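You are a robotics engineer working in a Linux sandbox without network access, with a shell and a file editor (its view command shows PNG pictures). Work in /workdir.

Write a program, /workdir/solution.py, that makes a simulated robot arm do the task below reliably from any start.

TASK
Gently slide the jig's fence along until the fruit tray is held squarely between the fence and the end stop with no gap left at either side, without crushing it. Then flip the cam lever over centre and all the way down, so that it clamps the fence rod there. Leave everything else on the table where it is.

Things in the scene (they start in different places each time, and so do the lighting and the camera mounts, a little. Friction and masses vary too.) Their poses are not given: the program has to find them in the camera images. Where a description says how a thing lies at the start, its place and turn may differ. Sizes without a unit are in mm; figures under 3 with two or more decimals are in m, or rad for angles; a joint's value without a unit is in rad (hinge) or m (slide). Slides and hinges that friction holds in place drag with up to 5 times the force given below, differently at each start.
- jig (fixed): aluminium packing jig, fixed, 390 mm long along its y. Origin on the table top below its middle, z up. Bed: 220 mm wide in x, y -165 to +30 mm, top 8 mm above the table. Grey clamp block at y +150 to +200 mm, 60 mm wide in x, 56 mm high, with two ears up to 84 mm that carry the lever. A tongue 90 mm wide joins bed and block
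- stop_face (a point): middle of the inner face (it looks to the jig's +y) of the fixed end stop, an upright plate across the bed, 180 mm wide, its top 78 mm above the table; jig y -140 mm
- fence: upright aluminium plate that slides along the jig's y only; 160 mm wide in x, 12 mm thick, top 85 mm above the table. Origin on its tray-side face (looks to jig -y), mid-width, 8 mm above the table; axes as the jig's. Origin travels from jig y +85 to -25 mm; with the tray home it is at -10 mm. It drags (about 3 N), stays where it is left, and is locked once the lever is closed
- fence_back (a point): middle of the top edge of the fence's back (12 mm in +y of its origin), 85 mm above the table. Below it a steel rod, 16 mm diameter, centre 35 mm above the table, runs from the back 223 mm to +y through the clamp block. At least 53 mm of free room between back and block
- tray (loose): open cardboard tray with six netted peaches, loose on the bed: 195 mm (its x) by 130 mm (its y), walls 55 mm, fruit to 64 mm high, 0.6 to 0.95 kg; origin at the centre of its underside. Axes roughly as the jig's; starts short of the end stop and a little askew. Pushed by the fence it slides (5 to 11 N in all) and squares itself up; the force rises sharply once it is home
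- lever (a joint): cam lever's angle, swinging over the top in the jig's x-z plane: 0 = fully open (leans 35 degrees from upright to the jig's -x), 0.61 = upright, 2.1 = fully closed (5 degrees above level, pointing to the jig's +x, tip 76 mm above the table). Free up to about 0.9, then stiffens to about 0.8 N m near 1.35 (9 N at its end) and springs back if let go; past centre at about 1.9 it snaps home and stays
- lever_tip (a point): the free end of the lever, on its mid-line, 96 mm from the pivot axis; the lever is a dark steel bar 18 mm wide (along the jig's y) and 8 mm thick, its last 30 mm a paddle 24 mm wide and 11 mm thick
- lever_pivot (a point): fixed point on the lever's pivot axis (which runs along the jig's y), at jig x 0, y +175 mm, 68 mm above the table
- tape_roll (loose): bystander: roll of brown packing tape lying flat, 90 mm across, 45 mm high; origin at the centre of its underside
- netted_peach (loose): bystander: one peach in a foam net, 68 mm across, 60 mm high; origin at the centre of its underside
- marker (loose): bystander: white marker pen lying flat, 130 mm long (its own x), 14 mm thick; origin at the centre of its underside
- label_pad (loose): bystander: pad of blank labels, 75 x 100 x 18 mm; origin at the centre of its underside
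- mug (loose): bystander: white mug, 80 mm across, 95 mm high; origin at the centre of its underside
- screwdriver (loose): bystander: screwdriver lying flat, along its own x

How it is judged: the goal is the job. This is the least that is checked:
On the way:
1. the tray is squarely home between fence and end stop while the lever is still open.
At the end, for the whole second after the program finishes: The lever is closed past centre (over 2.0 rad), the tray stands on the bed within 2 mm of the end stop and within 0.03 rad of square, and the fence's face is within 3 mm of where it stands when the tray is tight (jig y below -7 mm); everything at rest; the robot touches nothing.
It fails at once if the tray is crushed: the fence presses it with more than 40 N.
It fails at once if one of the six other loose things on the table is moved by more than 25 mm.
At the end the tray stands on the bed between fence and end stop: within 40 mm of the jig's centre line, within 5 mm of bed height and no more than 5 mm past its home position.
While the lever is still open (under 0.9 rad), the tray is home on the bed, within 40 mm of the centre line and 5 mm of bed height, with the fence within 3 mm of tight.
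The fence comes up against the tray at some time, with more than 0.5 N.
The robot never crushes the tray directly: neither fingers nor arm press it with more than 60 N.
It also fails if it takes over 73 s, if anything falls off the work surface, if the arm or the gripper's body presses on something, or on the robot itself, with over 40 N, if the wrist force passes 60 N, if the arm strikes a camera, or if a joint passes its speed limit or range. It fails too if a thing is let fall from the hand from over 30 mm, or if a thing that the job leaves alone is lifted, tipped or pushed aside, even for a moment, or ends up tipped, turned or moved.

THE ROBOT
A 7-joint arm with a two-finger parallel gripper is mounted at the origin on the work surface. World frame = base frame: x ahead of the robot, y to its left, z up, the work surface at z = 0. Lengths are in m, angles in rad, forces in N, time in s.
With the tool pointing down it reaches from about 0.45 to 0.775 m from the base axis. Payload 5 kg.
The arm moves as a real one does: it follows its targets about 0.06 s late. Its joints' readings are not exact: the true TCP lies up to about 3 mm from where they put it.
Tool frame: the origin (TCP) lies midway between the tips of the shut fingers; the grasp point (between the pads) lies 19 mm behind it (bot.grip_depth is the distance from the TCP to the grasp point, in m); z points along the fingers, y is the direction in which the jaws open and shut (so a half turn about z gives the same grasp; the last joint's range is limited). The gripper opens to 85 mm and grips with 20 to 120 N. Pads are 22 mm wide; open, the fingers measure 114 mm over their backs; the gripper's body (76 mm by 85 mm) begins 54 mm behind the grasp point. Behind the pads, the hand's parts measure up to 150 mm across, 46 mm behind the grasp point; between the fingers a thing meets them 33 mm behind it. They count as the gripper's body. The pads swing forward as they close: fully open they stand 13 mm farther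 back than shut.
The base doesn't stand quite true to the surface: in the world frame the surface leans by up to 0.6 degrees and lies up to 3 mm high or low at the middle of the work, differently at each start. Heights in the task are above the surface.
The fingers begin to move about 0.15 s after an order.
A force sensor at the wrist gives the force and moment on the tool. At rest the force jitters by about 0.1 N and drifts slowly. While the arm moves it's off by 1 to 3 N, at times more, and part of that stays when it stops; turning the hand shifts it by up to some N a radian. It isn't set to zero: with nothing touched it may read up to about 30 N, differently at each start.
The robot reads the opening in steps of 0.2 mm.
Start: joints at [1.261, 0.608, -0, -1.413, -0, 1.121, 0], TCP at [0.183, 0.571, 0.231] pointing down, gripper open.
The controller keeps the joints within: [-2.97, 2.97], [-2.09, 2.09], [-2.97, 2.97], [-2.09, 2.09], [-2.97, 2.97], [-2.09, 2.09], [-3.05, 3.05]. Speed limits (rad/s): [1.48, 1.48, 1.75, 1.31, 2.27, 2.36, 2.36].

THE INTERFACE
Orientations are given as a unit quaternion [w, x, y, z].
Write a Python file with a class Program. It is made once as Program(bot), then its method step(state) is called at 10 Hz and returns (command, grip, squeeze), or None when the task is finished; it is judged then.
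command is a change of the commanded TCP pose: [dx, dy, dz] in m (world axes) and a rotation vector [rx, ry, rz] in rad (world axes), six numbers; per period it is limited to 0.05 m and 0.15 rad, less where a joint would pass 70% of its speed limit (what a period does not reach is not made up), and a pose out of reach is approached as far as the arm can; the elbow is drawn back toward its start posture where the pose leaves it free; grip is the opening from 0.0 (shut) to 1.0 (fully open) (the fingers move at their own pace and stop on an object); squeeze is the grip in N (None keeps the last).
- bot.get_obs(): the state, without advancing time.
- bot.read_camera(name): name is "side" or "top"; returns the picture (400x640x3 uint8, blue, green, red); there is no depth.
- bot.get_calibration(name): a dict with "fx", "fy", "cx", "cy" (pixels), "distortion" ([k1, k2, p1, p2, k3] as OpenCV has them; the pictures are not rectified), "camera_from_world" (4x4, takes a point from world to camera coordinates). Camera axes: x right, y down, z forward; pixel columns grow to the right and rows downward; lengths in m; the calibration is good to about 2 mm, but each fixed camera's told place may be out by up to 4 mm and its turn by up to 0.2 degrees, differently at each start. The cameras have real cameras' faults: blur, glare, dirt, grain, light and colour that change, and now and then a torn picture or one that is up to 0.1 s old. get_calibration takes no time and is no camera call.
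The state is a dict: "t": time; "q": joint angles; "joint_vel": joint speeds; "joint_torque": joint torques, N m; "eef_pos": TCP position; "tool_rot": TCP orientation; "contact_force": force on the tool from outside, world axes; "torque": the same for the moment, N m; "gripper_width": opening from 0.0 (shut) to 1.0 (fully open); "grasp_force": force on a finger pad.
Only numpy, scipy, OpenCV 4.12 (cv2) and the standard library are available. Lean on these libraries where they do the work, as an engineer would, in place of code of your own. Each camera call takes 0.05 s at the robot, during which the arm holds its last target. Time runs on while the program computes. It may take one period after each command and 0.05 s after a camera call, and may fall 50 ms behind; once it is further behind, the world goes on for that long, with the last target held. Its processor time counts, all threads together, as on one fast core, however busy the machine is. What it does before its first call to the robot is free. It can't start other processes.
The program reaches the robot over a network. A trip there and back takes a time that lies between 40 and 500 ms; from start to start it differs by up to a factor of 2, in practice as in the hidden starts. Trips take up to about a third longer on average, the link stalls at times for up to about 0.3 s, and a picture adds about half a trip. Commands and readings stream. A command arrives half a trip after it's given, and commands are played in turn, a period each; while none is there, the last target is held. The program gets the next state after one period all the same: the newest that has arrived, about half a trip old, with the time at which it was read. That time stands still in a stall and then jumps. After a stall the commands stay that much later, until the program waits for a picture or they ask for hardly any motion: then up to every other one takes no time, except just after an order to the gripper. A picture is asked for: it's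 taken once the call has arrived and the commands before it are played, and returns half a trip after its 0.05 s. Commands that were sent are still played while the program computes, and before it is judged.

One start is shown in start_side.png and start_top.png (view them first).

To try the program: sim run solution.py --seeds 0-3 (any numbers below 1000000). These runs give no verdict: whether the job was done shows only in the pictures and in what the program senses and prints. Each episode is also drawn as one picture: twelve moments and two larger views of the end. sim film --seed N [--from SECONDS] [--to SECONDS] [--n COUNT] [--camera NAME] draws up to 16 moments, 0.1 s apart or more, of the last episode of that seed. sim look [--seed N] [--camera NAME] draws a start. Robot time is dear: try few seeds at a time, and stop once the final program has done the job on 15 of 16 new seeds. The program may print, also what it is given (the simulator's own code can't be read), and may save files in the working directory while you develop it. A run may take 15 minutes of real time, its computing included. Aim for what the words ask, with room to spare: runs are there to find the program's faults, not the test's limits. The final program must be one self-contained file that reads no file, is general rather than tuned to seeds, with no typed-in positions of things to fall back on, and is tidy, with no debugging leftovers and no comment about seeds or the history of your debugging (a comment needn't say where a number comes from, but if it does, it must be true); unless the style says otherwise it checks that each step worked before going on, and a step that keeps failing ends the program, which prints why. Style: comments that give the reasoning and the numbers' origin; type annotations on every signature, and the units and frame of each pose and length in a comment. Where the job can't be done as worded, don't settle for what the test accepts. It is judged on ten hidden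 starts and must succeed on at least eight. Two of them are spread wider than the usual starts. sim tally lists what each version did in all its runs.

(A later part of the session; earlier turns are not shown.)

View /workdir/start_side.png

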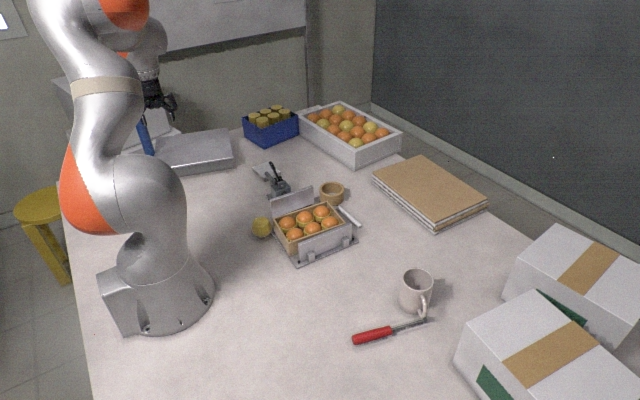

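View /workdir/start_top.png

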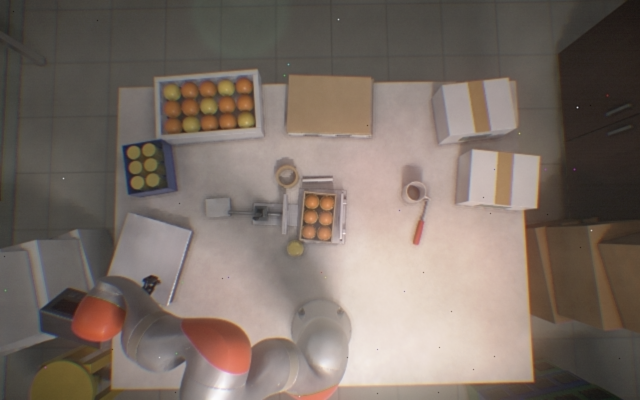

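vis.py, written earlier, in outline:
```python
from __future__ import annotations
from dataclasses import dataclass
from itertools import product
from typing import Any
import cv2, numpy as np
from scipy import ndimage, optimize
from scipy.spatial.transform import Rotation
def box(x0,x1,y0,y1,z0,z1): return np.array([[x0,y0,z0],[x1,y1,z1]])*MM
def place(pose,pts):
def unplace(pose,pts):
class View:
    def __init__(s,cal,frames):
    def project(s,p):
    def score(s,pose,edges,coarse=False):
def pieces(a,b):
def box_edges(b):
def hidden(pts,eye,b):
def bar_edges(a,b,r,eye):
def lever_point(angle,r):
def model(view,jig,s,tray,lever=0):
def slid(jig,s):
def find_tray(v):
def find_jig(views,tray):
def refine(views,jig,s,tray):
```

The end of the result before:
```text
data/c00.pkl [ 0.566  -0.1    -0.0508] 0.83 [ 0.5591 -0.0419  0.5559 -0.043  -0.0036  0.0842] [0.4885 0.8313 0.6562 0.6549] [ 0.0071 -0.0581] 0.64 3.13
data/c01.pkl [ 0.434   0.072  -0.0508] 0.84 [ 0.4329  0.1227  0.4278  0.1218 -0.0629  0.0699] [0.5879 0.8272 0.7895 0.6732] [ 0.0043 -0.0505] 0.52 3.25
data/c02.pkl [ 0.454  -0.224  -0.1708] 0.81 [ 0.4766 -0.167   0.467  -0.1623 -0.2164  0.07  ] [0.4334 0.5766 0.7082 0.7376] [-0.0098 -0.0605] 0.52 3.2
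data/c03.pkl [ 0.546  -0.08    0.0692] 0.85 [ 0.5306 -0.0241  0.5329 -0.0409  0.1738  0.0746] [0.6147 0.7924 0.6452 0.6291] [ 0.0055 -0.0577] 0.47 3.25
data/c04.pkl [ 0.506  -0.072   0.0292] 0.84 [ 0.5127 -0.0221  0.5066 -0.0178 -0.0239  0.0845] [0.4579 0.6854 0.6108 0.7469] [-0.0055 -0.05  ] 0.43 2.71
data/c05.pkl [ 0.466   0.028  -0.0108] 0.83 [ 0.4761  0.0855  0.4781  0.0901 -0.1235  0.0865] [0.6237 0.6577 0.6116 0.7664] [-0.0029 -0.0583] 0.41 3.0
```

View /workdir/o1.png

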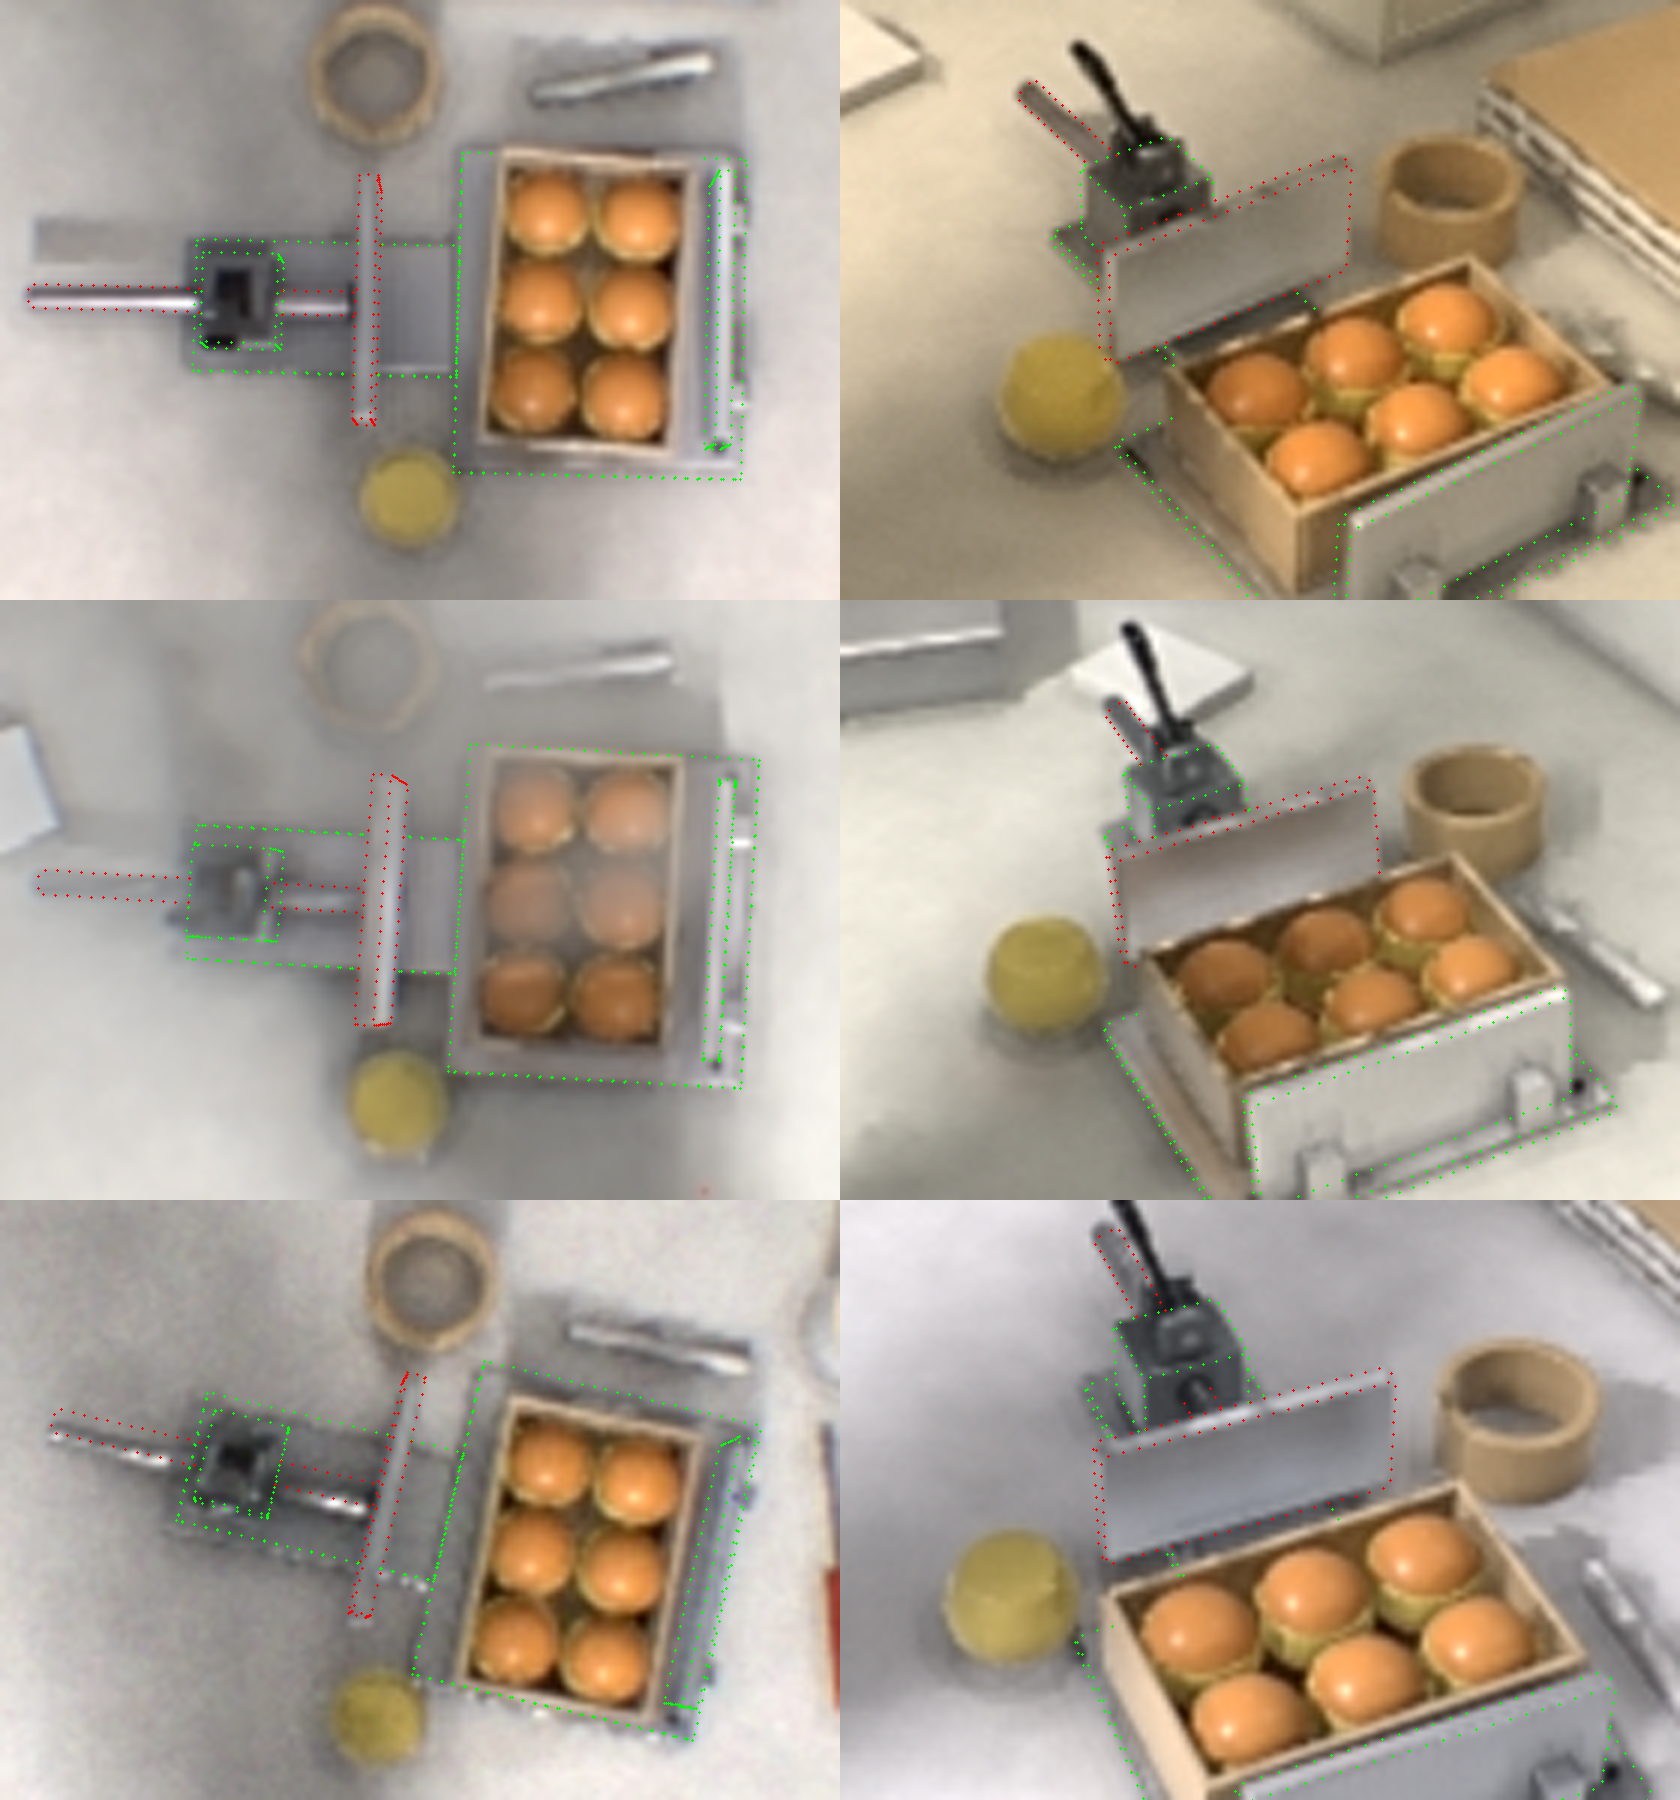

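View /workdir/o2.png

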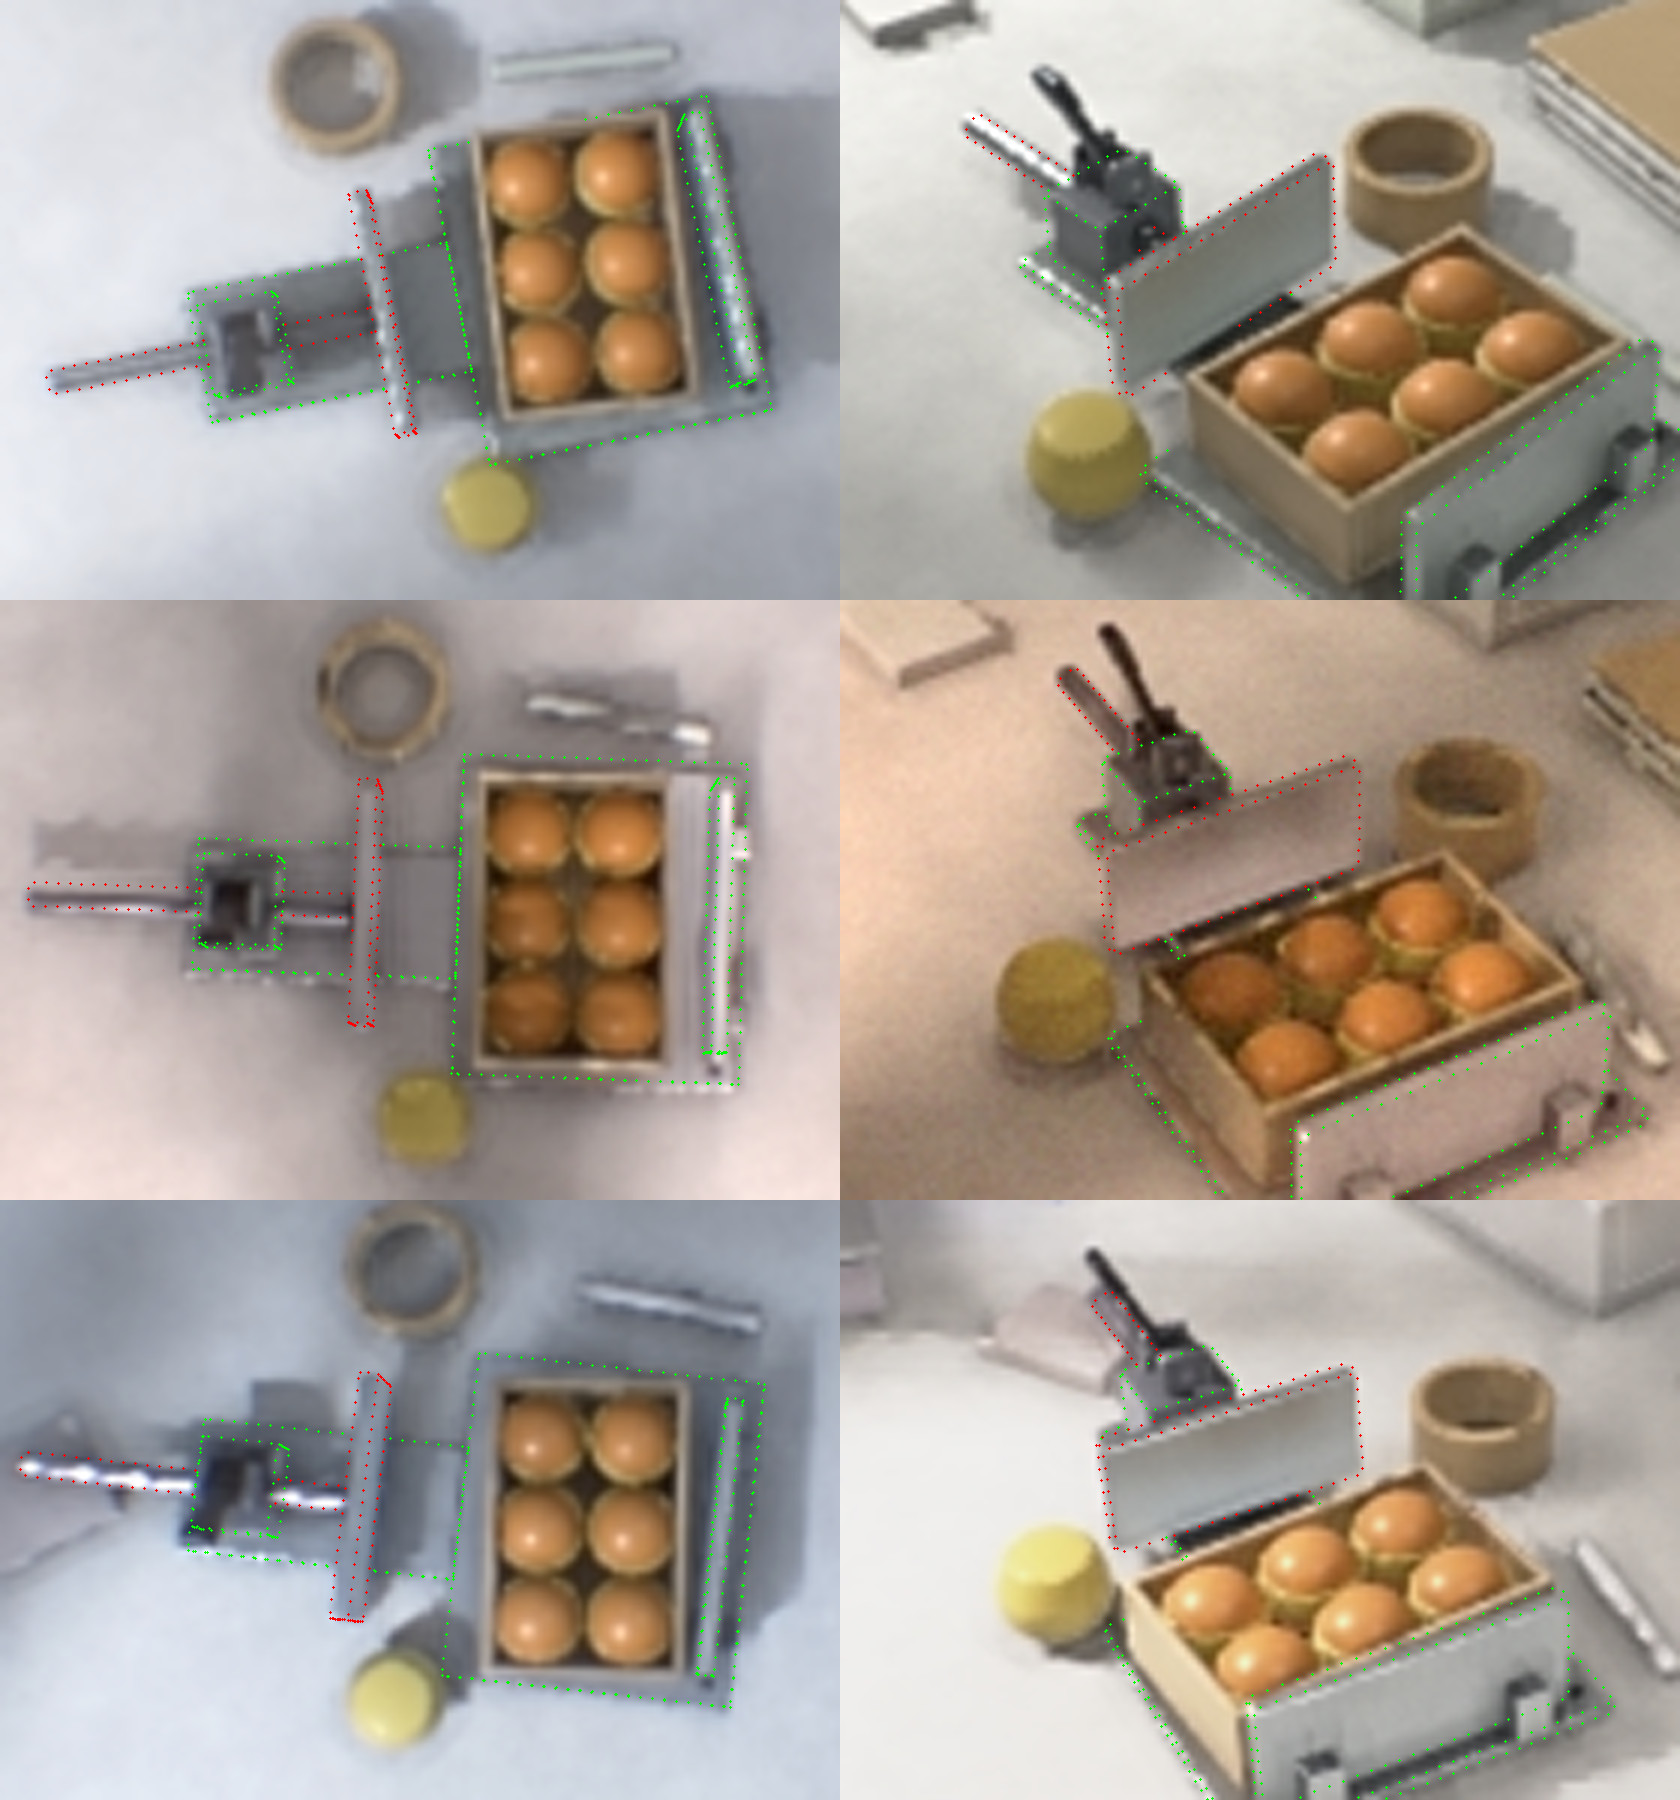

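```bash
cd /workdir; cat > dims.py <<'E'
import pickle,glob,vis
from vis import *
D=[]
for f in sorted(glob.glob('data/c*.pkl')):
    d=pickle.load(open(f,'rb'));V=[View(d['cal'][n],d[n]) for n in('top','side')]
    tray,m=find_tray(V[0]);p,q=find_jig(V,tray);D.append((V,tray,p))
def tot():
    r=np.zeros(2)
    for V,tray,p in D:
        for i,(v,j) in enumerate(zip(V,(p[[0,1,4]],p[[2,3,4]]))):
            m=model(v,j,p[5],tray);r[i]+=v.score(j,m[0])[0]+v.score(slid(j,p[5]),m[1])[0]
    return r.round()
for name,b,ij,vals in(('tongue',FIXED[1],(1,1),range(202,230,3)),('stop',FIXED[2],(0,1),range(-158,-144,2)),('fence',FENCE[0],(0,2),range(6,20,2))):
    o=b[ij]
    for x in vals: b[ij]=x*MM;print(name,x,tot())
    b[ij]=o
E
python3 dims.py
```

```text
tongue 202 [3247. 3342.]
tongue 205 [3268. 3353.]
tongue 208 [3290. 3370.]
tongue 211 [3318. 3383.]
tongue 214 [3317. 3396.]
tongue 217 [3329. 3399.]
tongue 220 [3347. 3385.]
tongue 223 [3328. 3367.]
tongue 226 [3289. 3357.]
tongue 229 [3271. 3344.]
stop -158 [3054. 3006.]
stop -156 [3124. 3044.]
stop -154 [3165. 3144.]
stop -152 [3270. 3293.]
stop -150 [3293. 3386.]
stop -148 [3262. 3389.]
stop -146 [3226. 3377.]
fence 6 [3125. 3185.]
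fence 8 [3289. 3302.]
fence 10 [3293. 3386.]
fence 12 [3297. 3434.]
fence 14 [3299. 3416.]
fence 16 [3301. 3368.]
fence 18 [3303. 3288.]
```

```bash
cd /workdir; cat > solution.py <<'E'
"""Slide a packing jig's fence up to a fruit tray, then close the cam lever.

1. Find the tray by its six peaches, then fit the jig's edges in both cameras.
2. Push the fence's back with the shut fingertips until the force rises sharply.
3. Step aside and check in the pictures that tray and fence are home.
4. Lead the lever round its arc with the fingertips until it rests on its stop.
5. Step aside and check in the pictures that the lever is closed.

Units are m, rad, N and s. "World" is the robot's base frame and "jig" the jig's
frame as the task gives it. A planar pose is (x, y, yaw) in the world.
"""
from __future__ import annotations

from collections.abc import Callable, Generator, Sequence
from dataclasses import dataclass
from itertools import product
from typing import Any

import cv2
import numpy as np
from scipy import ndimage, optimize
from scipy.spatial.transform import Rotation

Array = np.ndarray
Order = tuple[Array, float, float | None]
Steps = Generator[Order, None, Any]


def box(x: tuple[float, float], y: tuple[float, float], z: tuple[float, float]) -> Array:
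    """Lowest and highest corner of a box, in m, from its extents in mm."""
    return np.array([x, y, z]).T / 1000


# ---- The jig (jig frame, m). From the task's text, except the tongue's far end, the
# ---- end stop's thickness and the fence's lower edge, which were measured in pictures.
FIXED_BOXES = (
    box((-110, 110), (-165, 30), (0, 8)),      # bed
    box((-45, 45), (30, 218), (0, 8)),         # tongue
    box((-90, 90), (-150, -140), (8, 78)),     # end stop
    box((-30, 30), (150, 200), (8, 56)),       # clamp block
)
FENCE_BOX = box((-80, 80), (0, 12), (12, 85))  # with the fence's face at y = 0
ROD_ENDS = np.array([[0, 0.012, 0.035], [0, 0.235, 0.035]])  # likewise
ROD_RADIUS = 0.008
FENCE_THICKNESS = 0.012
FENCE_HOME, FENCE_OPEN = -0.010, 0.085         # y of the fence's face
TRAY_BOX = box((-97.5, 97.5), (-65, 65), (8, 63))  # about its own middle, on the bed
TRAY_HOME = -0.075                             # y of its middle against the end stop
PIVOT = np.array([0, 0.175, 0.068])
# Bar and paddle, about the pivot with the lever upright.
LEVER_BOXES = (box((-4, 4), (-9, 9), (25, 66)), box((-5.5, 5.5), (-12, 12), (66, 96)))
PADDLE_HALF_THICKNESS = 0.0055
# Lever angles, rad.
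LEVER_FREE, LEVER_UPRIGHT, LEVER_CENTRE, LEVER_CLOSED = 0.9, 0.61, 1.9, 2.1

# ---- Seeing
CAMERAS = ("top", "side")
FRAMES = 3              # the median of three drops a torn picture and some grain
PEACH_PITCH = 0.062     # m between peaches in the tray, measured in pictures
PEACH_RADIUS = 0.026    # m, the part that shows above the net, likewise
PEACH_HEIGHT = 0.055    # m above the table, of that part's outline
MIN_PEACH_MATCH = 0.55  # correlation; a clearly seen tray gives over 0.8
MIN_EDGE_MATCH = 0.35   # mean edge strength; a right fit gives 0.5 to 0.8
# Standard errors, m: a camera's 4 mm and 0.2 degrees at the jig; the table's 3 mm and lean.
RAY_ERROR, TABLE_ERROR = 0.004, 0.0025

# ---- Moving
PERIOD = 0.1
SQUEEZE = 60.0          # N; keeps the shut fingers stiff as a pusher
HAND_LENGTH = 0.30      # m from the wrist centre to the TCP, from the start posture
MIN_WRIST_RADIUS = 0.45  # m; nearer the base the elbow runs out of travel
TRAVEL_HEIGHT = 0.21    # m above the table; the upright lever reaches 0.164
FINGER_HALF_X = 0.008   # m, shut fingertips along jig x (the jaws' direction)
FINGER_HALF_Y = 0.011   # m, along jig y (the pads are 22 mm wide)
TRAVEL_SPEED, NEAR_SPEED = 0.25, 0.06  # mean m/s: in the open, and down among things
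BUMP_FORCE = 12.0       # N; well above the sensor's 1 to 3 N error in motion
ATTEMPTS = 2

# ---- Pushing the fence
PUSH_X = 0.015          # jig x; just off the rod, so the hand's body clears the open lever
PUSH_Z = 0.066          # jig z; between the rod's top (0.043) and the fence's (0.085)
PUSH_CLEARANCE = 0.015  # m; centres the 22 mm fingers in the 53 mm behind the fence
MAX_DRAG = 15.0         # N; five times the fence's nominal 3 N
SEAT_FORCE = 17.0       # N on the tray: twice the 8 N that slides it, under half of 40 N
HOME_WINDOW = 0.014     # m; how far the felt home may lie from the seen one

# ---- Closing the lever
LEVER_RADIUS = 0.079    # m from the pivot: about the middle of the paddle
LEVER_FORCE_LIMIT = 35.0  # N; the cam should take about 10 N at that radius
STOP_FORCE = 5.0        # N; tells that the fingers have met the lever on its stop


class StepFailed(Exception):
    """A step did not work; the message says why."""


# ================================ Geometry ================================

def to_world(pose: Array, points: Array) -> Array:
    """Points (n, 3) given in planar pose(s) (..., 3), as world points (..., n, 3), m."""
    x, y, yaw = np.moveaxis(np.asarray(pose)[..., None, :], -1, 0)
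    cos, sin = np.cos(yaw), np.sin(yaw)
    px, py, pz = points.T
    return np.stack(np.broadcast_arrays(x + cos * px - sin * py, y + sin * px + cos * py, pz), -1)


def to_local(pose: Array, points: Array) -> Array:
    """World points (..., 3) in the frame of one planar pose, m."""
    return Rotation.from_euler("z", -pose[2]).apply(points - [pose[0], pose[1], 0])


def shifted(pose: Array, x: float | Array, y: float | Array) -> Array:
    """Planar pose(s) moved by x and y (m) along their own axes."""
    cos, sin = np.cos(pose[..., 2]), np.sin(pose[..., 2])
    dx, dy = cos * x - sin * y, sin * x + cos * y
    return pose + np.stack([dx, dy, np.zeros_like(dx)], -1)


def grid(*axes: tuple[float, float, float]) -> Array:
    """All combinations (n, len(axes)) of values from (first, last, step) ranges."""
    values = [np.arange(first, last + step / 2, step) for first, last, step in axes]
    return np.stack(np.meshgrid(*values), -1).reshape(-1, len(axes))


def on_lever(angle: float, points: Array) -> Array:
    """Jig coordinates (m), at a lever angle, of points given about the upright lever's pivot."""
    return PIVOT + Rotation.from_euler("y", angle - LEVER_UPRIGHT).apply(points)


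def line_edges(start: Array, end: Array) -> Array:
    """A line cut into pieces (n, 2, 3) of about 8 mm, which is two pixels."""
    knots = np.linspace(start, end, max(1, round(np.linalg.norm(end - start) / 0.008)) + 1)
    return np.stack([knots[:-1], knots[1:]], 1)


def box_edges(corners: Array) -> Array:
    """The twelve edges of a box, in pieces."""
    points = np.array(list(product(*corners.T)))
    return np.concatenate([line_edges(a, b) for a, b in product(points, points)
                           if np.count_nonzero(b - a) == 1 and (b >= a).all()])


def unhidden(edges: Array, eye: Array, boxes: Sequence[Array]) -> Array:
    """Mask of the pieces that no box hides from the eye (all in one frame, m)."""
    middles = edges.mean(1)
    seen = np.ones(len(edges), bool)
    for corners in boxes:
        inner = corners + [[0.0005], [-0.0005]]  # so a box spares its own front edges
        crossings = (inner[:, None] - middles) / (eye - middles)
        seen &= np.maximum(crossings.min(0).max(1), 0) >= crossings.max(0).min(1)
    return seen


# ================================= Seeing =================================

class View:
    """One camera's rectified picture, and how well model edges agree with it."""

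    def __init__(self, calibration: dict[str, Any], frames: Sequence[Array]) -> None:
        intrinsics = np.array([[calibration["fx"], 0, calibration["cx"]],
                               [0, calibration["fy"], calibration["cy"]], [0, 0, 1]])
        camera_from_world = np.asarray(calibration["camera_from_world"])
        self.projection = intrinsics @ camera_from_world[:3]
        self.eye = np.linalg.inv(camera_from_world)[:3, 3]  # world, m
        raw = np.median(frames, 0).astype(np.float32)
        maps = cv2.initUndistortRectifyMap(intrinsics, np.asarray(calibration["distortion"]),
                                           None, intrinsics, raw.shape[1::-1], cv2.CV_32FC1)
        self.image = cv2.remap(raw, *maps, cv2.INTER_CUBIC).clip(0, 255)

        # Aluminium may be lighter or darker than the table, so only an edge's direction
        # counts: squaring the complex gradient drops its sign. The logarithm and the
        # division by local contrast let shaded edges weigh as much as glaring ones; the
        # small constants keep grain from being amplified.
        smooth = cv2.GaussianBlur(np.log(self.image + 20), (0, 0), 0.5)
        gradient = (cv2.Scharr(smooth, cv2.CV_32F, 1, 0)
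                    + 1j * cv2.Scharr(smooth, cv2.CV_32F, 0, 1)) / 32
        energy = (np.abs(gradient) ** 2).mean(2)
        contrast = np.sqrt((energy + 0.01 ** 2) * (cv2.GaussianBlur(energy, (0, 0), 2.5) + 0.02 ** 2))
        field = (gradient ** 2).mean(2) / contrast
        self.sharp = np.dstack([field.real, field.imag]).astype(np.float32)
        self.soft = cv2.GaussianBlur(self.sharp, (0, 0), 0.8)  # for coarse search grids

    def project(self, points: Array) -> Array:
        """Pixels (..., 2) of world points (..., 3), m."""
        pixels = points @ self.projection[:, :3].T + self.projection[:, 3]
        return (pixels[..., :2] / pixels[..., 2:]).astype(np.float32)

    def match(self, poses: Array, edges: Array, coarse: bool = False) -> Array:
        """Edge strength summed along the pieces, for each planar pose they are placed at."""
        start, end = (self.project(to_world(np.atleast_2d(poses), edges[:, i])) for i in (0, 1))
        normal = (start - end)[..., 1] + 1j * (end - start)[..., 0]
        normal = normal ** 2 / (np.abs(normal) + 1e-6)
        field = cv2.remap(self.soft if coarse else self.sharp, (start + end) / 2, None,
                          cv2.INTER_LINEAR)
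        return (field[..., 0] * normal.real + field[..., 1] * normal.imag).sum(-1)

    def length(self, pose: Array, edges: Array) -> float:
        """Length in pixels of the pieces when placed at a planar pose."""
        start, end = (self.project(to_world(pose, edges[:, i])) for i in (0, 1))
        return float(np.linalg.norm(end - start, axis=1).sum())


@dataclass
class Scene:
    """What one look at the table found."""

    view_poses: Array   # the jig's planar pose as each camera has it, (2, 3)
    origin: Array       # the jig's origin from both cameras together; world, m
    yaw: float          # the jig's turn about world z, rad
    fence: float        # jig y of the fence's face, m
    tray: Array         # the tray's (x, y, yaw) in the jig frame; m and rad
    lever: float        # lever angle, rad

    def tray_is_home(self) -> bool:
        """Whether tray and fence look home, to about a pixel (4 mm)."""
        return bool(abs(self.tray[1] - TRAY_HOME) < 0.004 and abs(self.tray[2]) < 0.035
                    and abs(self.fence - FENCE_HOME) < 0.005)

    def __str__(self) -> str:
        return (f"fence at {self.fence * 1000:.1f} mm, tray {(self.tray[1] - TRAY_HOME) * 1000:.1f} mm "
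                f"from home and {self.tray[2]:.3f} rad askew, lever at {self.lever:.2f} rad")


def find_peaches(top: View) -> Array:
    """Rough planar pose of the tray (yaw up to a half turn) from its 3 x 2 peaches."""
    # Searched: the table within the arm's reach, as a plan in world m at peach height.
    cell, half = 0.004, 35  # half a template, in cells: the tray and a margin round it
    xs, ys = np.arange(0.2, 0.92, cell), np.arange(-0.56, 0.56, cell)
    plan_points = np.dstack(np.broadcast_arrays(*np.meshgrid(xs, ys), PEACH_HEIGHT))
    plan = np.log(cv2.remap(top.image, top.project(plan_points), None, cv2.INTER_LINEAR) + 10)
    redness = plan[..., 2] - plan[..., 1]  # a ratio, so the light's tint only offsets it
    u, v = np.meshgrid(*[np.arange(-half, half + 1) * cell] * 2)
    found = []
    for yaw in np.arange(-np.pi / 2, np.pi / 2, 0.05):
        along = np.abs(u * np.cos(yaw) + v * np.sin(yaw))
        across = np.abs(v * np.cos(yaw) - u * np.sin(yaw))
        distance = np.hypot(np.minimum(along, np.abs(along - PEACH_PITCH)), across - PEACH_PITCH / 2)
        template = np.clip((PEACH_RADIUS - distance) / cell + 0.5, 0, 1).astype(np.float32)
        _, score, _, (i, j) = cv2.minMaxLoc(cv2.matchTemplate(redness, template, cv2.TM_CCOEFF_NORMED))
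        found.append((score, xs[i + half], ys[j + half], yaw))
    score, *pose = max(found)
    if score < MIN_PEACH_MATCH:
        raise StepFailed(f"no tray of peaches in the top picture (match {score:.2f})")
    return np.array(pose)


def jig_edges(view: View, jig: Array, fence: float, tray: Array) -> tuple[Array, Array]:
    """Visible pieces of the fixed parts (jig frame) and of fence and rod (face at y = 0).

    jig and tray are planar poses; fence is the jig y of the fence's face, m.
    """
    eye, slide = to_local(jig, view.eye), np.array([0, fence, 0])
    aside = np.cross([0, 1, 0], eye - ROD_ENDS[0])  # to the rod's outline from this eye
    aside *= ROD_RADIUS / np.linalg.norm(aside)
    fixed = np.concatenate([box_edges(corners) for corners in FIXED_BOXES])
    sliding = np.concatenate([box_edges(FENCE_BOX), line_edges(*(ROD_ENDS + aside)),
                              line_edges(*(ROD_ENDS - aside))]) + slide

    def visible(edges: Array) -> Array:
        by_tray = to_local(tray, to_world(jig, edges.reshape(-1, 3))).reshape(edges.shape)
        return edges[unhidden(edges, eye, [*FIXED_BOXES, FENCE_BOX + slide])
                     & unhidden(by_tray, to_local(tray, view.eye), [TRAY_BOX])]

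    return visible(fixed), visible(sliding) - slide


def search_jig(views: Sequence[View], tray: Array) -> Array:
    """Rough planar pose of the jig, among those that put the tray on its bed."""
    fences = np.arange(FENCE_HOME, FENCE_OPEN + 0.005, 0.003)
    x, y, turn = grid((-0.03, 0.03, 0.005), (TRAY_HOME, -0.02, 0.005), (-0.21, 0.21, 0.03)).T
    found = []
    for flip in (0, np.pi):  # the peaches do not tell which side the end stop is on
        poses = shifted(tray + np.outer(turn + flip, [0, 0, 1]), -x, -y)
        models = [jig_edges(view, poses.mean(0), FENCE_OPEN, tray) for view in views]
        scores = sum(view.match(poses, fixed, True) for view, (fixed, _) in zip(views, models))
        for i in np.argsort(scores)[-20:]:
            slid = sum(view.match(shifted(poses[i], 0, fences), sliding, True)
                       for view, (_, sliding) in zip(views, models))
            found.append((scores[i] + slid.max(), *poses[i]))
    return np.array(max(found)[1:])


def polish(score: Callable[[Array], float], start: Array, steps: Sequence[float]) -> Array:
    """The parameters near start that give the highest score."""
    simplex = start + np.vstack([np.zeros(len(steps)), np.diag(steps)])
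    options = {"initial_simplex": simplex, "xatol": 2e-4, "fatol": 0.1, "maxfev": 400}
    return optimize.minimize(lambda p: -score(p), start, method="Nelder-Mead", options=options).x


def search_fence(views: Sequence[View], poses: Array, tray: Array) -> float:
    """Jig y (m) of the fence's face, given each camera's planar pose of the jig."""
    fences = np.arange(FENCE_HOME - 0.015, FENCE_OPEN + 0.005, 0.001)
    scores = []
    for stretch in np.array_split(fences, 6):  # what hides the fence changes as it slides
        scores.append(sum(view.match(shifted(pose, 0, stretch),
                                     jig_edges(view, pose, stretch.mean(), tray)[1], True)
                          for view, pose in zip(views, poses)))
    return float(fences[np.concatenate(scores).argmax()])


def fit_jig(views: Sequence[View], poses: Array, tray: Array) -> tuple[Array, float]:
    """Each camera's planar pose of the jig, and the jig y of the fence's face (m).

    The cameras' calibrations disagree by up to several pixels, so each gets a position
    of its own, while yaw and fence are shared.
    """
    fence = search_fence(views, poses, tray)
    shifts = grid((-0.018, 0.018, 0.002), (-0.018, 0.018, 0.002), (0, 0, 1))
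    poses = poses.copy()
    for view, pose in zip(views, poses):
        fixed, sliding = jig_edges(view, pose, fence, tray)
        scores = view.match(pose + shifts, fixed) + view.match(shifted(pose + shifts, 0, fence), sliding)
        pose += shifts[scores.argmax()]
    fence = search_fence(views, poses, tray)
    models = [jig_edges(view, pose, fence, tray) for view, pose in zip(views, poses)]

    def unpack(p: Array) -> Array:
        return p[[[0, 1, 4], [2, 3, 4]]]

    def score(p: Array) -> float:
        return sum(view.match(pose, fixed)[0] + view.match(shifted(pose, 0, p[5]), sliding)[0]
                   for view, pose, (fixed, sliding) in zip(views, unpack(p), models))

    best = polish(score, np.r_[poses[:, :2].ravel(), poses[0, 2], fence], [0.002] * 4 + [0.015, 0.002])
    quality = score(best) / sum(view.length(pose, np.concatenate(model))
                                for view, pose, model in zip(views, poses, models))
    if quality < MIN_EDGE_MATCH:
        raise StepFailed(f"the jig's outline does not fit the pictures (match {quality:.2f})")
    return unpack(best), float(best[5])


def fit_tray(views: Sequence[View], poses: Array, peaches: Array) -> Array:
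    """The tray's (x, y, yaw) in the jig frame from its rim; calibration errors cancel."""
    rims = [box_edges(TRAY_BOX + [[inset, inset, 0], [-inset, -inset, 0]]) for inset in (0, 0.004)]
    rim = np.concatenate([edges[(edges[..., 2] == TRAY_BOX[1, 2]).all(1)] for edges in rims])

    def score(trays: Array) -> Array:
        x, y, turn = np.atleast_2d(trays).T
        return sum(view.match(shifted(pose, x, y) + np.outer(turn, [0, 0, 1]), rim)
                   for view, pose in zip(views, poses))

    x, y, _ = to_local(poses[0], np.r_[peaches[:2], 0])
    turn = (peaches[2] - poses[0, 2] + np.pi / 2) % np.pi - np.pi / 2
    trays = [x, y, turn] + grid((-0.0045, 0.0045, 0.0015), (-0.0045, 0.0045, 0.0015), (-0.06, 0.06, 0.015))
    return polish(lambda p: score(p)[0], trays[score(trays).argmax()], [0.001, 0.001, 0.01])


def fit_lever(views: Sequence[View], poses: Array) -> float:
    """The lever's angle, rad, from the outline of its bar and paddle."""
    upright = np.concatenate([box_edges(corners) for corners in LEVER_BOXES])
    angles = np.arange(0, LEVER_CLOSED + 0.1, 0.03)
    scores = []
    for angle in angles:
        edges = on_lever(angle, upright.reshape(-1, 3)).reshape(upright.shape)
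        scores.append(sum(view.match(pose, edges)[0] / view.length(pose, edges)
                          for view, pose in zip(views, poses)))
    return float(angles[np.argmax(ndimage.gaussian_filter1d(scores, 1))])


def fuse_origin(views: Sequence[View], poses: Array) -> Array:
    """The jig's origin (world, m) that best agrees with both sight lines and the table."""
    middle = np.array([[0, 0.03, 0.04]])  # jig frame; about the centre of the fitted edges
    rows, values = [np.array([[0, 0, 1]]) / TABLE_ERROR], [np.zeros(1)]
    for view, pose in zip(views, poses):
        ray = to_world(pose, middle)[0] - view.eye
        across = (np.eye(3) - np.outer(ray, ray) / (ray @ ray)) / RAY_ERROR
        rows.append(across)
        values.append(across @ [pose[0], pose[1], 0])
    return np.linalg.lstsq(np.vstack(rows), np.concatenate(values))[0]


def survey(views: Sequence[View], earlier: Scene | None) -> Scene:
    """Measure jig, fence, tray and lever. The jig is fixed, so it is searched for only once."""
    peaches = find_peaches(views[0])
    rough = earlier.view_poses if earlier else np.tile(search_jig(views, peaches), (2, 1))
    poses, fence = fit_jig(views, rough, peaches)
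    return Scene(poses, fuse_origin(views, poses), float(poses[0, 2]), fence,
                 fit_tray(views, poses, peaches), fit_lever(views, poses))


# ================================= Acting =================================

def lever_contact(angle: float) -> Array:
    """TCP (jig frame, m) that puts the fingertips' leading edge on the paddle at an angle."""
    return on_lever(angle, np.array([-PADDLE_HALF_THICKNESS, 0, LEVER_RADIUS])) - [FINGER_HALF_X, 0, 0]


def lever_arc(first: float, last: float) -> list[Array]:
    """TCP waypoints (jig frame, m) that lead the lever between two angles."""
    return [lever_contact(angle) for angle in np.linspace(first, last, 15)]


class Program:
    """The job is one generator, which yields an order each control period."""

    def __init__(self, bot: Any) -> None:
        self.bot = bot
        self.state = bot.get_obs()
        self.fresh = True                      # False while the link stalls
        # Commands are increments, so their sum is kept: TCP position (world, m) and turn.
        self.position = np.array(self.state["eef_pos"])
        self.rotation = Rotation.from_quat(self.state["tool_rot"], scalar_first=True)
        self.force_zero = np.array(self.state["contact_force"])  # world, N
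        # The jig frame that motions are given in; set by the first look.
        self.origin = np.zeros(3)              # world, m
        self.axes = Rotation.identity()
        self.hand_down = self.rotation         # the hand's turn when it need not lean
        self.job = self.run()

    def step(self, state: dict[str, Any]) -> Order | None:
        """The next order, or None when the job is over."""
        self.fresh = state["t"] > self.state["t"]
        self.state = state
        return next(self.job, None)

    # ---- Sensing

    def tcp(self) -> Array:
        """Measured TCP position; jig frame, m."""
        return self.axes.inv().apply(self.state["eef_pos"] - self.origin)

    def target(self) -> Array:
        """Commanded TCP position; jig frame, m."""
        return self.axes.inv().apply(self.position - self.origin)

    def force(self) -> Array:
        """Force on the tool since the sensor was last zeroed; jig axes, N."""
        return self.axes.inv().apply(self.state["contact_force"] - self.force_zero)

    def look(self, earlier: Scene | None = None) -> Scene:
        """Survey the scene, with new pictures if the first ones will not do."""
        for attempt in range(1, ATTEMPTS + 1):
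            views = [View(self.bot.get_calibration(name),
                          [self.bot.read_camera(name) for _ in range(FRAMES)]) for name in CAMERAS]
            try:
                scene = survey(views, earlier)
            except StepFailed:
                if attempt == ATTEMPTS:
                    raise
            else:
                break
        print(f"Seen: {scene}")
        return scene

    # ---- Motion

    def hand_turn(self, point: Array) -> Rotation:
        """The hand's turn at a TCP point (jig frame, m).

        It points down, except near the base, where it leans to keep the wrist in reach.
        """
        x, y, _ = self.origin + self.axes.apply(point)
        radius = np.hypot(x, y)
        lean = np.arcsin(np.clip((MIN_WRIST_RADIUS - radius) / HAND_LENGTH, 0, 0.5))
        return Rotation.from_rotvec(lean * np.array([-y, x, 0]) / radius) * self.hand_down

    def order(self, point: Array, rotation: Rotation) -> Order:
        """The order that moves the target to a point (jig frame, m) and turn, fingers shut."""
        position = self.origin + self.axes.apply(point)
        change = np.r_[position - self.position, (rotation * self.rotation.inv()).as_rotvec()]
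        self.position, self.rotation = position, rotation
        return change, 0.0, SQUEEZE

    def hold(self, periods: int) -> Steps:
        """Keep the target until that many new readings have come."""
        while periods > 0:
            yield np.zeros(6), 0.0, SQUEEZE
            periods -= self.fresh

    def settle(self) -> Steps:
        """Wait in free space for the arm to arrive, then zero the force sensor."""
        for _ in range(15):
            yield from self.hold(1)
            miss = np.linalg.norm(self.tcp() - self.target())
            if miss < 0.002 and np.abs(self.state["joint_vel"]).max() < 0.01:
                break
        if miss > 0.005:
            raise StepFailed(f"the arm stopped {miss * 1000:.0f} mm from its target")
        self.force_zero = np.array(self.state["contact_force"])

    def move(self, point: Array, speed: float, guarded: bool = False) -> Steps:
        """Go straight to a point (jig frame, m) at a mean speed (m/s), easing in and out.

        A guarded move goes back to where it began, and fails, if it meets anything.
        """
        start, first_turn = self.target(), self.rotation
        turn = (self.hand_turn(point) * first_turn.inv()).as_rotvec()
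        # Turning at a mean 0.6 rad/s keeps the peak well below the 1.5 rad/s allowed.
        duration = max(np.linalg.norm(point - start) / speed, np.linalg.norm(turn) / 0.6, 0.3)
        for phase in np.linspace(0, np.pi, int(np.ceil(duration / PERIOD)) + 1)[1:]:
            if guarded and not self.fresh:
                yield from self.hold(1)
            if guarded and np.linalg.norm(self.force()) > BUMP_FORCE:
                where = np.round(self.tcp() * 1000)
                yield from self.move(start, speed)
                raise StepFailed(f"the hand met something at jig {where} mm")
            share = (1 - np.cos(phase)) / 2
            yield self.order(start + share * (point - start),
                             Rotation.from_rotvec(share * turn) * first_turn)

    def feel(self, waypoints: Sequence[Array], speed: float, stop: Callable[[], bool]) -> Steps:
        """Follow waypoints (jig frame, m) at a speed (m/s); return True as soon as stop() holds."""
        path = np.array([self.target(), *waypoints])
        run = np.r_[0, np.cumsum(np.linalg.norm(np.diff(path, axis=0), axis=1))]
        for distance in np.linspace(0, run[-1], int(np.ceil(run[-1] / speed / PERIOD)) + 1)[1:]:
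            if not self.fresh:  # never advance blind
                yield from self.hold(1)
            if stop():
                return True
            point = np.array([np.interp(distance, run, column) for column in path.T])
            yield self.order(point, self.hand_turn(point))
        return False

    def lower_to(self, point: Array) -> Steps:
        """Travel to above a point (jig frame, m) and come straight down to it."""
        yield from self.move(np.r_[point[:2], TRAVEL_HEIGHT], TRAVEL_SPEED)
        yield from self.settle()
        if self.state["gripper_width"] > 0.05:
            raise StepFailed("the fingers did not shut")
        yield from self.move(point, NEAR_SPEED, guarded=True)
        yield from self.settle()

    def step_aside(self) -> Steps:
        """Rise, then swing the arm out of both cameras' view of the jig."""
        yield from self.move(np.r_[self.target()[:2], TRAVEL_HEIGHT], TRAVEL_SPEED / 2)
        # 0.5 rad round the base from the lever, away from the tray, at mid reach.
        x, y, _ = self.origin + self.axes.apply(PIVOT)
        bearing = np.arctan2(y, x) + 0.5 * np.sign(np.cross(self.origin, [x, y, 0])[2])
        aside = np.array([0.55 * np.cos(bearing), 0.55 * np.sin(bearing), TRAVEL_HEIGHT + 0.03])
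        yield from self.move(self.axes.inv().apply(aside - self.origin), TRAVEL_SPEED)
        yield from self.settle()

    # ---- The job

    def adopt_frame(self, scene: Scene) -> None:
        """Work in the jig's frame from now on, with the jaws opening along its x."""
        self.origin, self.axes = scene.origin, Rotation.from_euler("z", scene.yaw)
        turns = [Rotation.from_euler("xz", [np.pi, scene.yaw + quarter])
                 for quarter in (np.pi / 2, -np.pi / 2)]
        self.hand_down = min(turns, key=lambda turn: (turn * self.rotation.inv()).magnitude())

    def push_fence(self, scene: Scene) -> Steps:
        """Push the fence until the tray is tight; return the jig y (m) at which it felt so."""
        reach = FENCE_THICKNESS + FINGER_HALF_Y  # from the fence's face to the pushing TCP

        def behind(fence: float) -> Array:
            return np.array([PUSH_X, fence + reach, PUSH_Z])

        yield from self.lower_to(behind(scene.fence + PUSH_CLEARANCE))

        # The fence's own drag (3 to 15 N) never reaches the tray, so it is measured on the
        # free run up to the tray's nearest corner and added to the force aimed for.
        corner = scene.tray[1] + TRAY_BOX[1, 1] + TRAY_BOX[1, 0] * abs(np.sin(scene.tray[2]))
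        slow_from = FENCE_HOME + HOME_WINDOW
        drags = []

        def jammed() -> bool:
            if self.tcp()[1] - reach < scene.fence - HOME_WINDOW:
                drags.append(self.force()[1])
            return self.force()[1] > MAX_DRAG + BUMP_FORCE

        free_end = max(corner + 0.005, slow_from)
        if scene.fence > free_end and (yield from self.feel([behind(free_end)], 0.025, jammed)):
            yield from self.move(self.target() + [0, PUSH_CLEARANCE, 0], NEAR_SPEED)
            raise StepFailed("the fence jammed before it reached the tray")
        if drags:
            self.drag = float(np.clip(np.median(drags), 0, MAX_DRAG))

        def tight() -> bool:
            return self.force()[1] > self.drag + SEAT_FORCE

        # The link delays a stop by about 0.3 s, so the last stretch is crept.
        if self.target()[1] > behind(slow_from)[1]:
            yield from self.feel([behind(slow_from)], 0.012, tight)
        seated = yield from self.feel([behind(FENCE_HOME - HOME_WINDOW)], 0.003, tight)
        yield from self.hold(3)
        felt = self.tcp()[1] - reach
        print(f"Pushed to {felt * 1000:.1f} mm with {self.force()[1]:.1f} N, {self.drag:.1f} N of it drag")
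        yield from self.move(self.target() + [0, 0.010, 0], NEAR_SPEED / 3)
        return felt if seated else None

    def close_lever(self, y_error: float) -> Steps:
        """Lead the lever over centre and down to its stop. y_error (m) corrects jig y."""
        offset = np.array([0, y_error, 0])
        # Start 20 mm short of the open lever's tip and about 15 mm below it.
        tip = on_lever(0, np.array([-PADDLE_HALF_THICKNESS, 0, LEVER_BOXES[1][1, 2]]))
        yield from self.lower_to(tip + offset - [0.020 + FINGER_HALF_X, 0, 0.013])

        def blocked() -> bool:
            return np.linalg.norm(self.force()) > LEVER_FORCE_LIMIT

        def on_stop() -> bool:
            return self.force()[2] > STOP_FORCE

        if (yield from self.feel(lever_arc(LEVER_UPRIGHT, LEVER_FREE) + offset, 0.05, blocked)):
            return
        if (yield from self.feel(lever_arc(LEVER_FREE, LEVER_CENTRE) + offset, 0.03, blocked)):
            return
        yield from self.hold(3)
        yield from self.feel(lever_arc(LEVER_CENTRE, LEVER_CLOSED + 0.15) + offset, 0.005, on_stop)
        yield from self.hold(3)

    def run(self) -> Steps:
        """The whole job; each step is checked, and tried again if it did not work."""
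        try:
            scene = self.look()
            self.adopt_frame(scene)
            self.drag = 3.0
            felt = yield from self.push_fence(scene)
            yield from self.step_aside()
            scene = self.look(scene)
            yield from self.close_lever(felt - FENCE_HOME)
            yield from self.step_aside()
            scene = self.look(scene)
        except StepFailed as failure:
            print(f"Stopped: {failure}")
E
cat > tail.py <<'E'

import pickle as _pk, os as _os
_P=Program
class Program(_P):
    def __init__(s,bot):
        s.log=[];s.pics=[]
        class B:
            def get_obs(_): return bot.get_obs()
            def get_calibration(_,n): return bot.get_calibration(n)
            def read_camera(_,n):
                im=bot.read_camera(n);s.pics.append((n,im));return im
        s.cal={n:bot.get_calibration(n) for n in CAMERAS}
        super().__init__(B())
    def step(s,state):
        r=super().step(state)
        g=s.job;names=[]
        while g is not None and g.gi_frame is not None: names.append(g.__name__);g=g.gi_yieldfrom
        s.log.append((state['t'],s.tcp(),s.target(),s.force(),state['q'],'/'.join(names[1:]),state['gripper_width']))
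        if r is None:
            n='logs/%d_%d.pkl'%(round(s.origin[0]*1000),round(s.origin[1]*1000))
            _pk.dump(dict(log=s.log,pics=s.pics,cal=s.cal),open(n,'wb'));print(n,s.origin.round(4),s.axes.as_rotvec()[2].round(3),'qmax',np.abs([l[4] for l in s.log]).max(0).round(2))
        return r
E
cat > tv2.py <<'E'
import pickle,glob,time
from solution import *
for f in sorted(glob.glob('data/c*.pkl')):
    d=pickle.load(open(f,'rb'))
    for sl in(slice(0,3),slice(1,4)):
        t0=time.process_time()
        s=survey([View(d['cal'][n],d[n][sl]) for n in CAMERAS],None)
        print(f,s.view_poses.ravel().round(4),s.origin.round(4),s,round(time.process_time()-t0,2))
E
mkdir -p logs; python3 tv2.py
```

```text
data/c00.pkl [ 0.5585 -0.0415 -0.0058  0.5561 -0.043  -0.0058] [ 5.577e-01 -4.180e-02 -3.000e-04] fence at 83.6 mm, tray 14.6 mm from home and -0.057 rad askew, lever at 0.18 rad 3.27
data/c00.pkl [ 0.5567 -0.0421  0.0099  0.5568 -0.0437  0.0099] [ 5.57e-01 -4.26e-02 -2.00e-04] fence at 83.7 mm, tray 14.9 mm from home and -0.079 rad askew, lever at 0.18 rad 2.88
data/c01.pkl [ 0.4334  0.1227 -0.0617  0.4278  0.1217 -0.0617] [ 4.309e-01  1.230e-01 -4.000e-04] fence at 69.9 mm, tray 23.9 mm from home and -0.010 rad askew, lever at 0.42 rad 3.08
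data/c01.pkl [ 0.4335  0.1227 -0.0619  0.4278  0.1218 -0.0619] [ 4.310e-01  1.231e-01 -4.000e-04] fence at 69.7 mm, tray 23.8 mm from home and -0.014 rad askew, lever at 0.42 rad 2.97
data/c02.pkl [ 0.4783 -0.1622 -0.2124  0.4669 -0.1615 -0.2124] [ 0.4733 -0.1609 -0.0005] fence at 67.7 mm, tray 10.8 mm from home and 0.041 rad askew, lever at 0.30 rad 3.04
data/c02.pkl [ 0.478  -0.1626 -0.2121  0.467  -0.1613 -0.2121] [ 0.4731 -0.1611 -0.0005] fence at 67.8 mm, tray 11.9 mm from home and 0.046 rad askew, lever at 0.30 rad 2.98
data/c03.pkl [ 0.5317 -0.0284  0.1761  0.533  -0.0413  0.1761] [ 0.5338 -0.0327 -0.0012] fence at 77.5 mm, tray 26.5 mm from home and -0.089 rad askew, lever at 0.18 rad 2.97
data/c03.pkl [ 0.5314 -0.0284  0.1749  0.5328 -0.0415  0.1749] [ 0.5336 -0.0329 -0.0013] fence at 77.2 mm, tray 26.7 mm from home and -0.090 rad askew, lever at 0.18 rad 2.76
data/c04.pkl [ 0.5126 -0.0218 -0.026   0.5056 -0.0189 -0.026 ] [ 0.5092 -0.0202 -0.    ] fence at 83.9 mm, tray 23.8 mm from home and 0.039 rad askew, lever at 0.30 rad 2.71
data/c04.pkl [ 0.5125 -0.0218 -0.0251  0.5054 -0.019  -0.0251] [ 0.5091 -0.0202 -0.    ] fence at 84.0 mm, tray 24.1 mm from home and 0.038 rad askew, lever at 0.30 rad 2.8
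data/c05.pkl [ 0.4759  0.0856 -0.1221  0.4779  0.0899 -0.1221] [0.4763 0.0866 0.0005] fence at 86.1 mm, tray 15.3 mm from home and 0.072 rad askew, lever at 0.15 rad 2.83
data/c05.pkl [ 0.4758  0.0857 -0.1227  0.478   0.09   -0.1227] [0.4762 0.0867 0.0005] fence at 85.5 mm, tray 15.0 mm from home and 0.075 rad askew, lever at 0.15 rad 2.67
```

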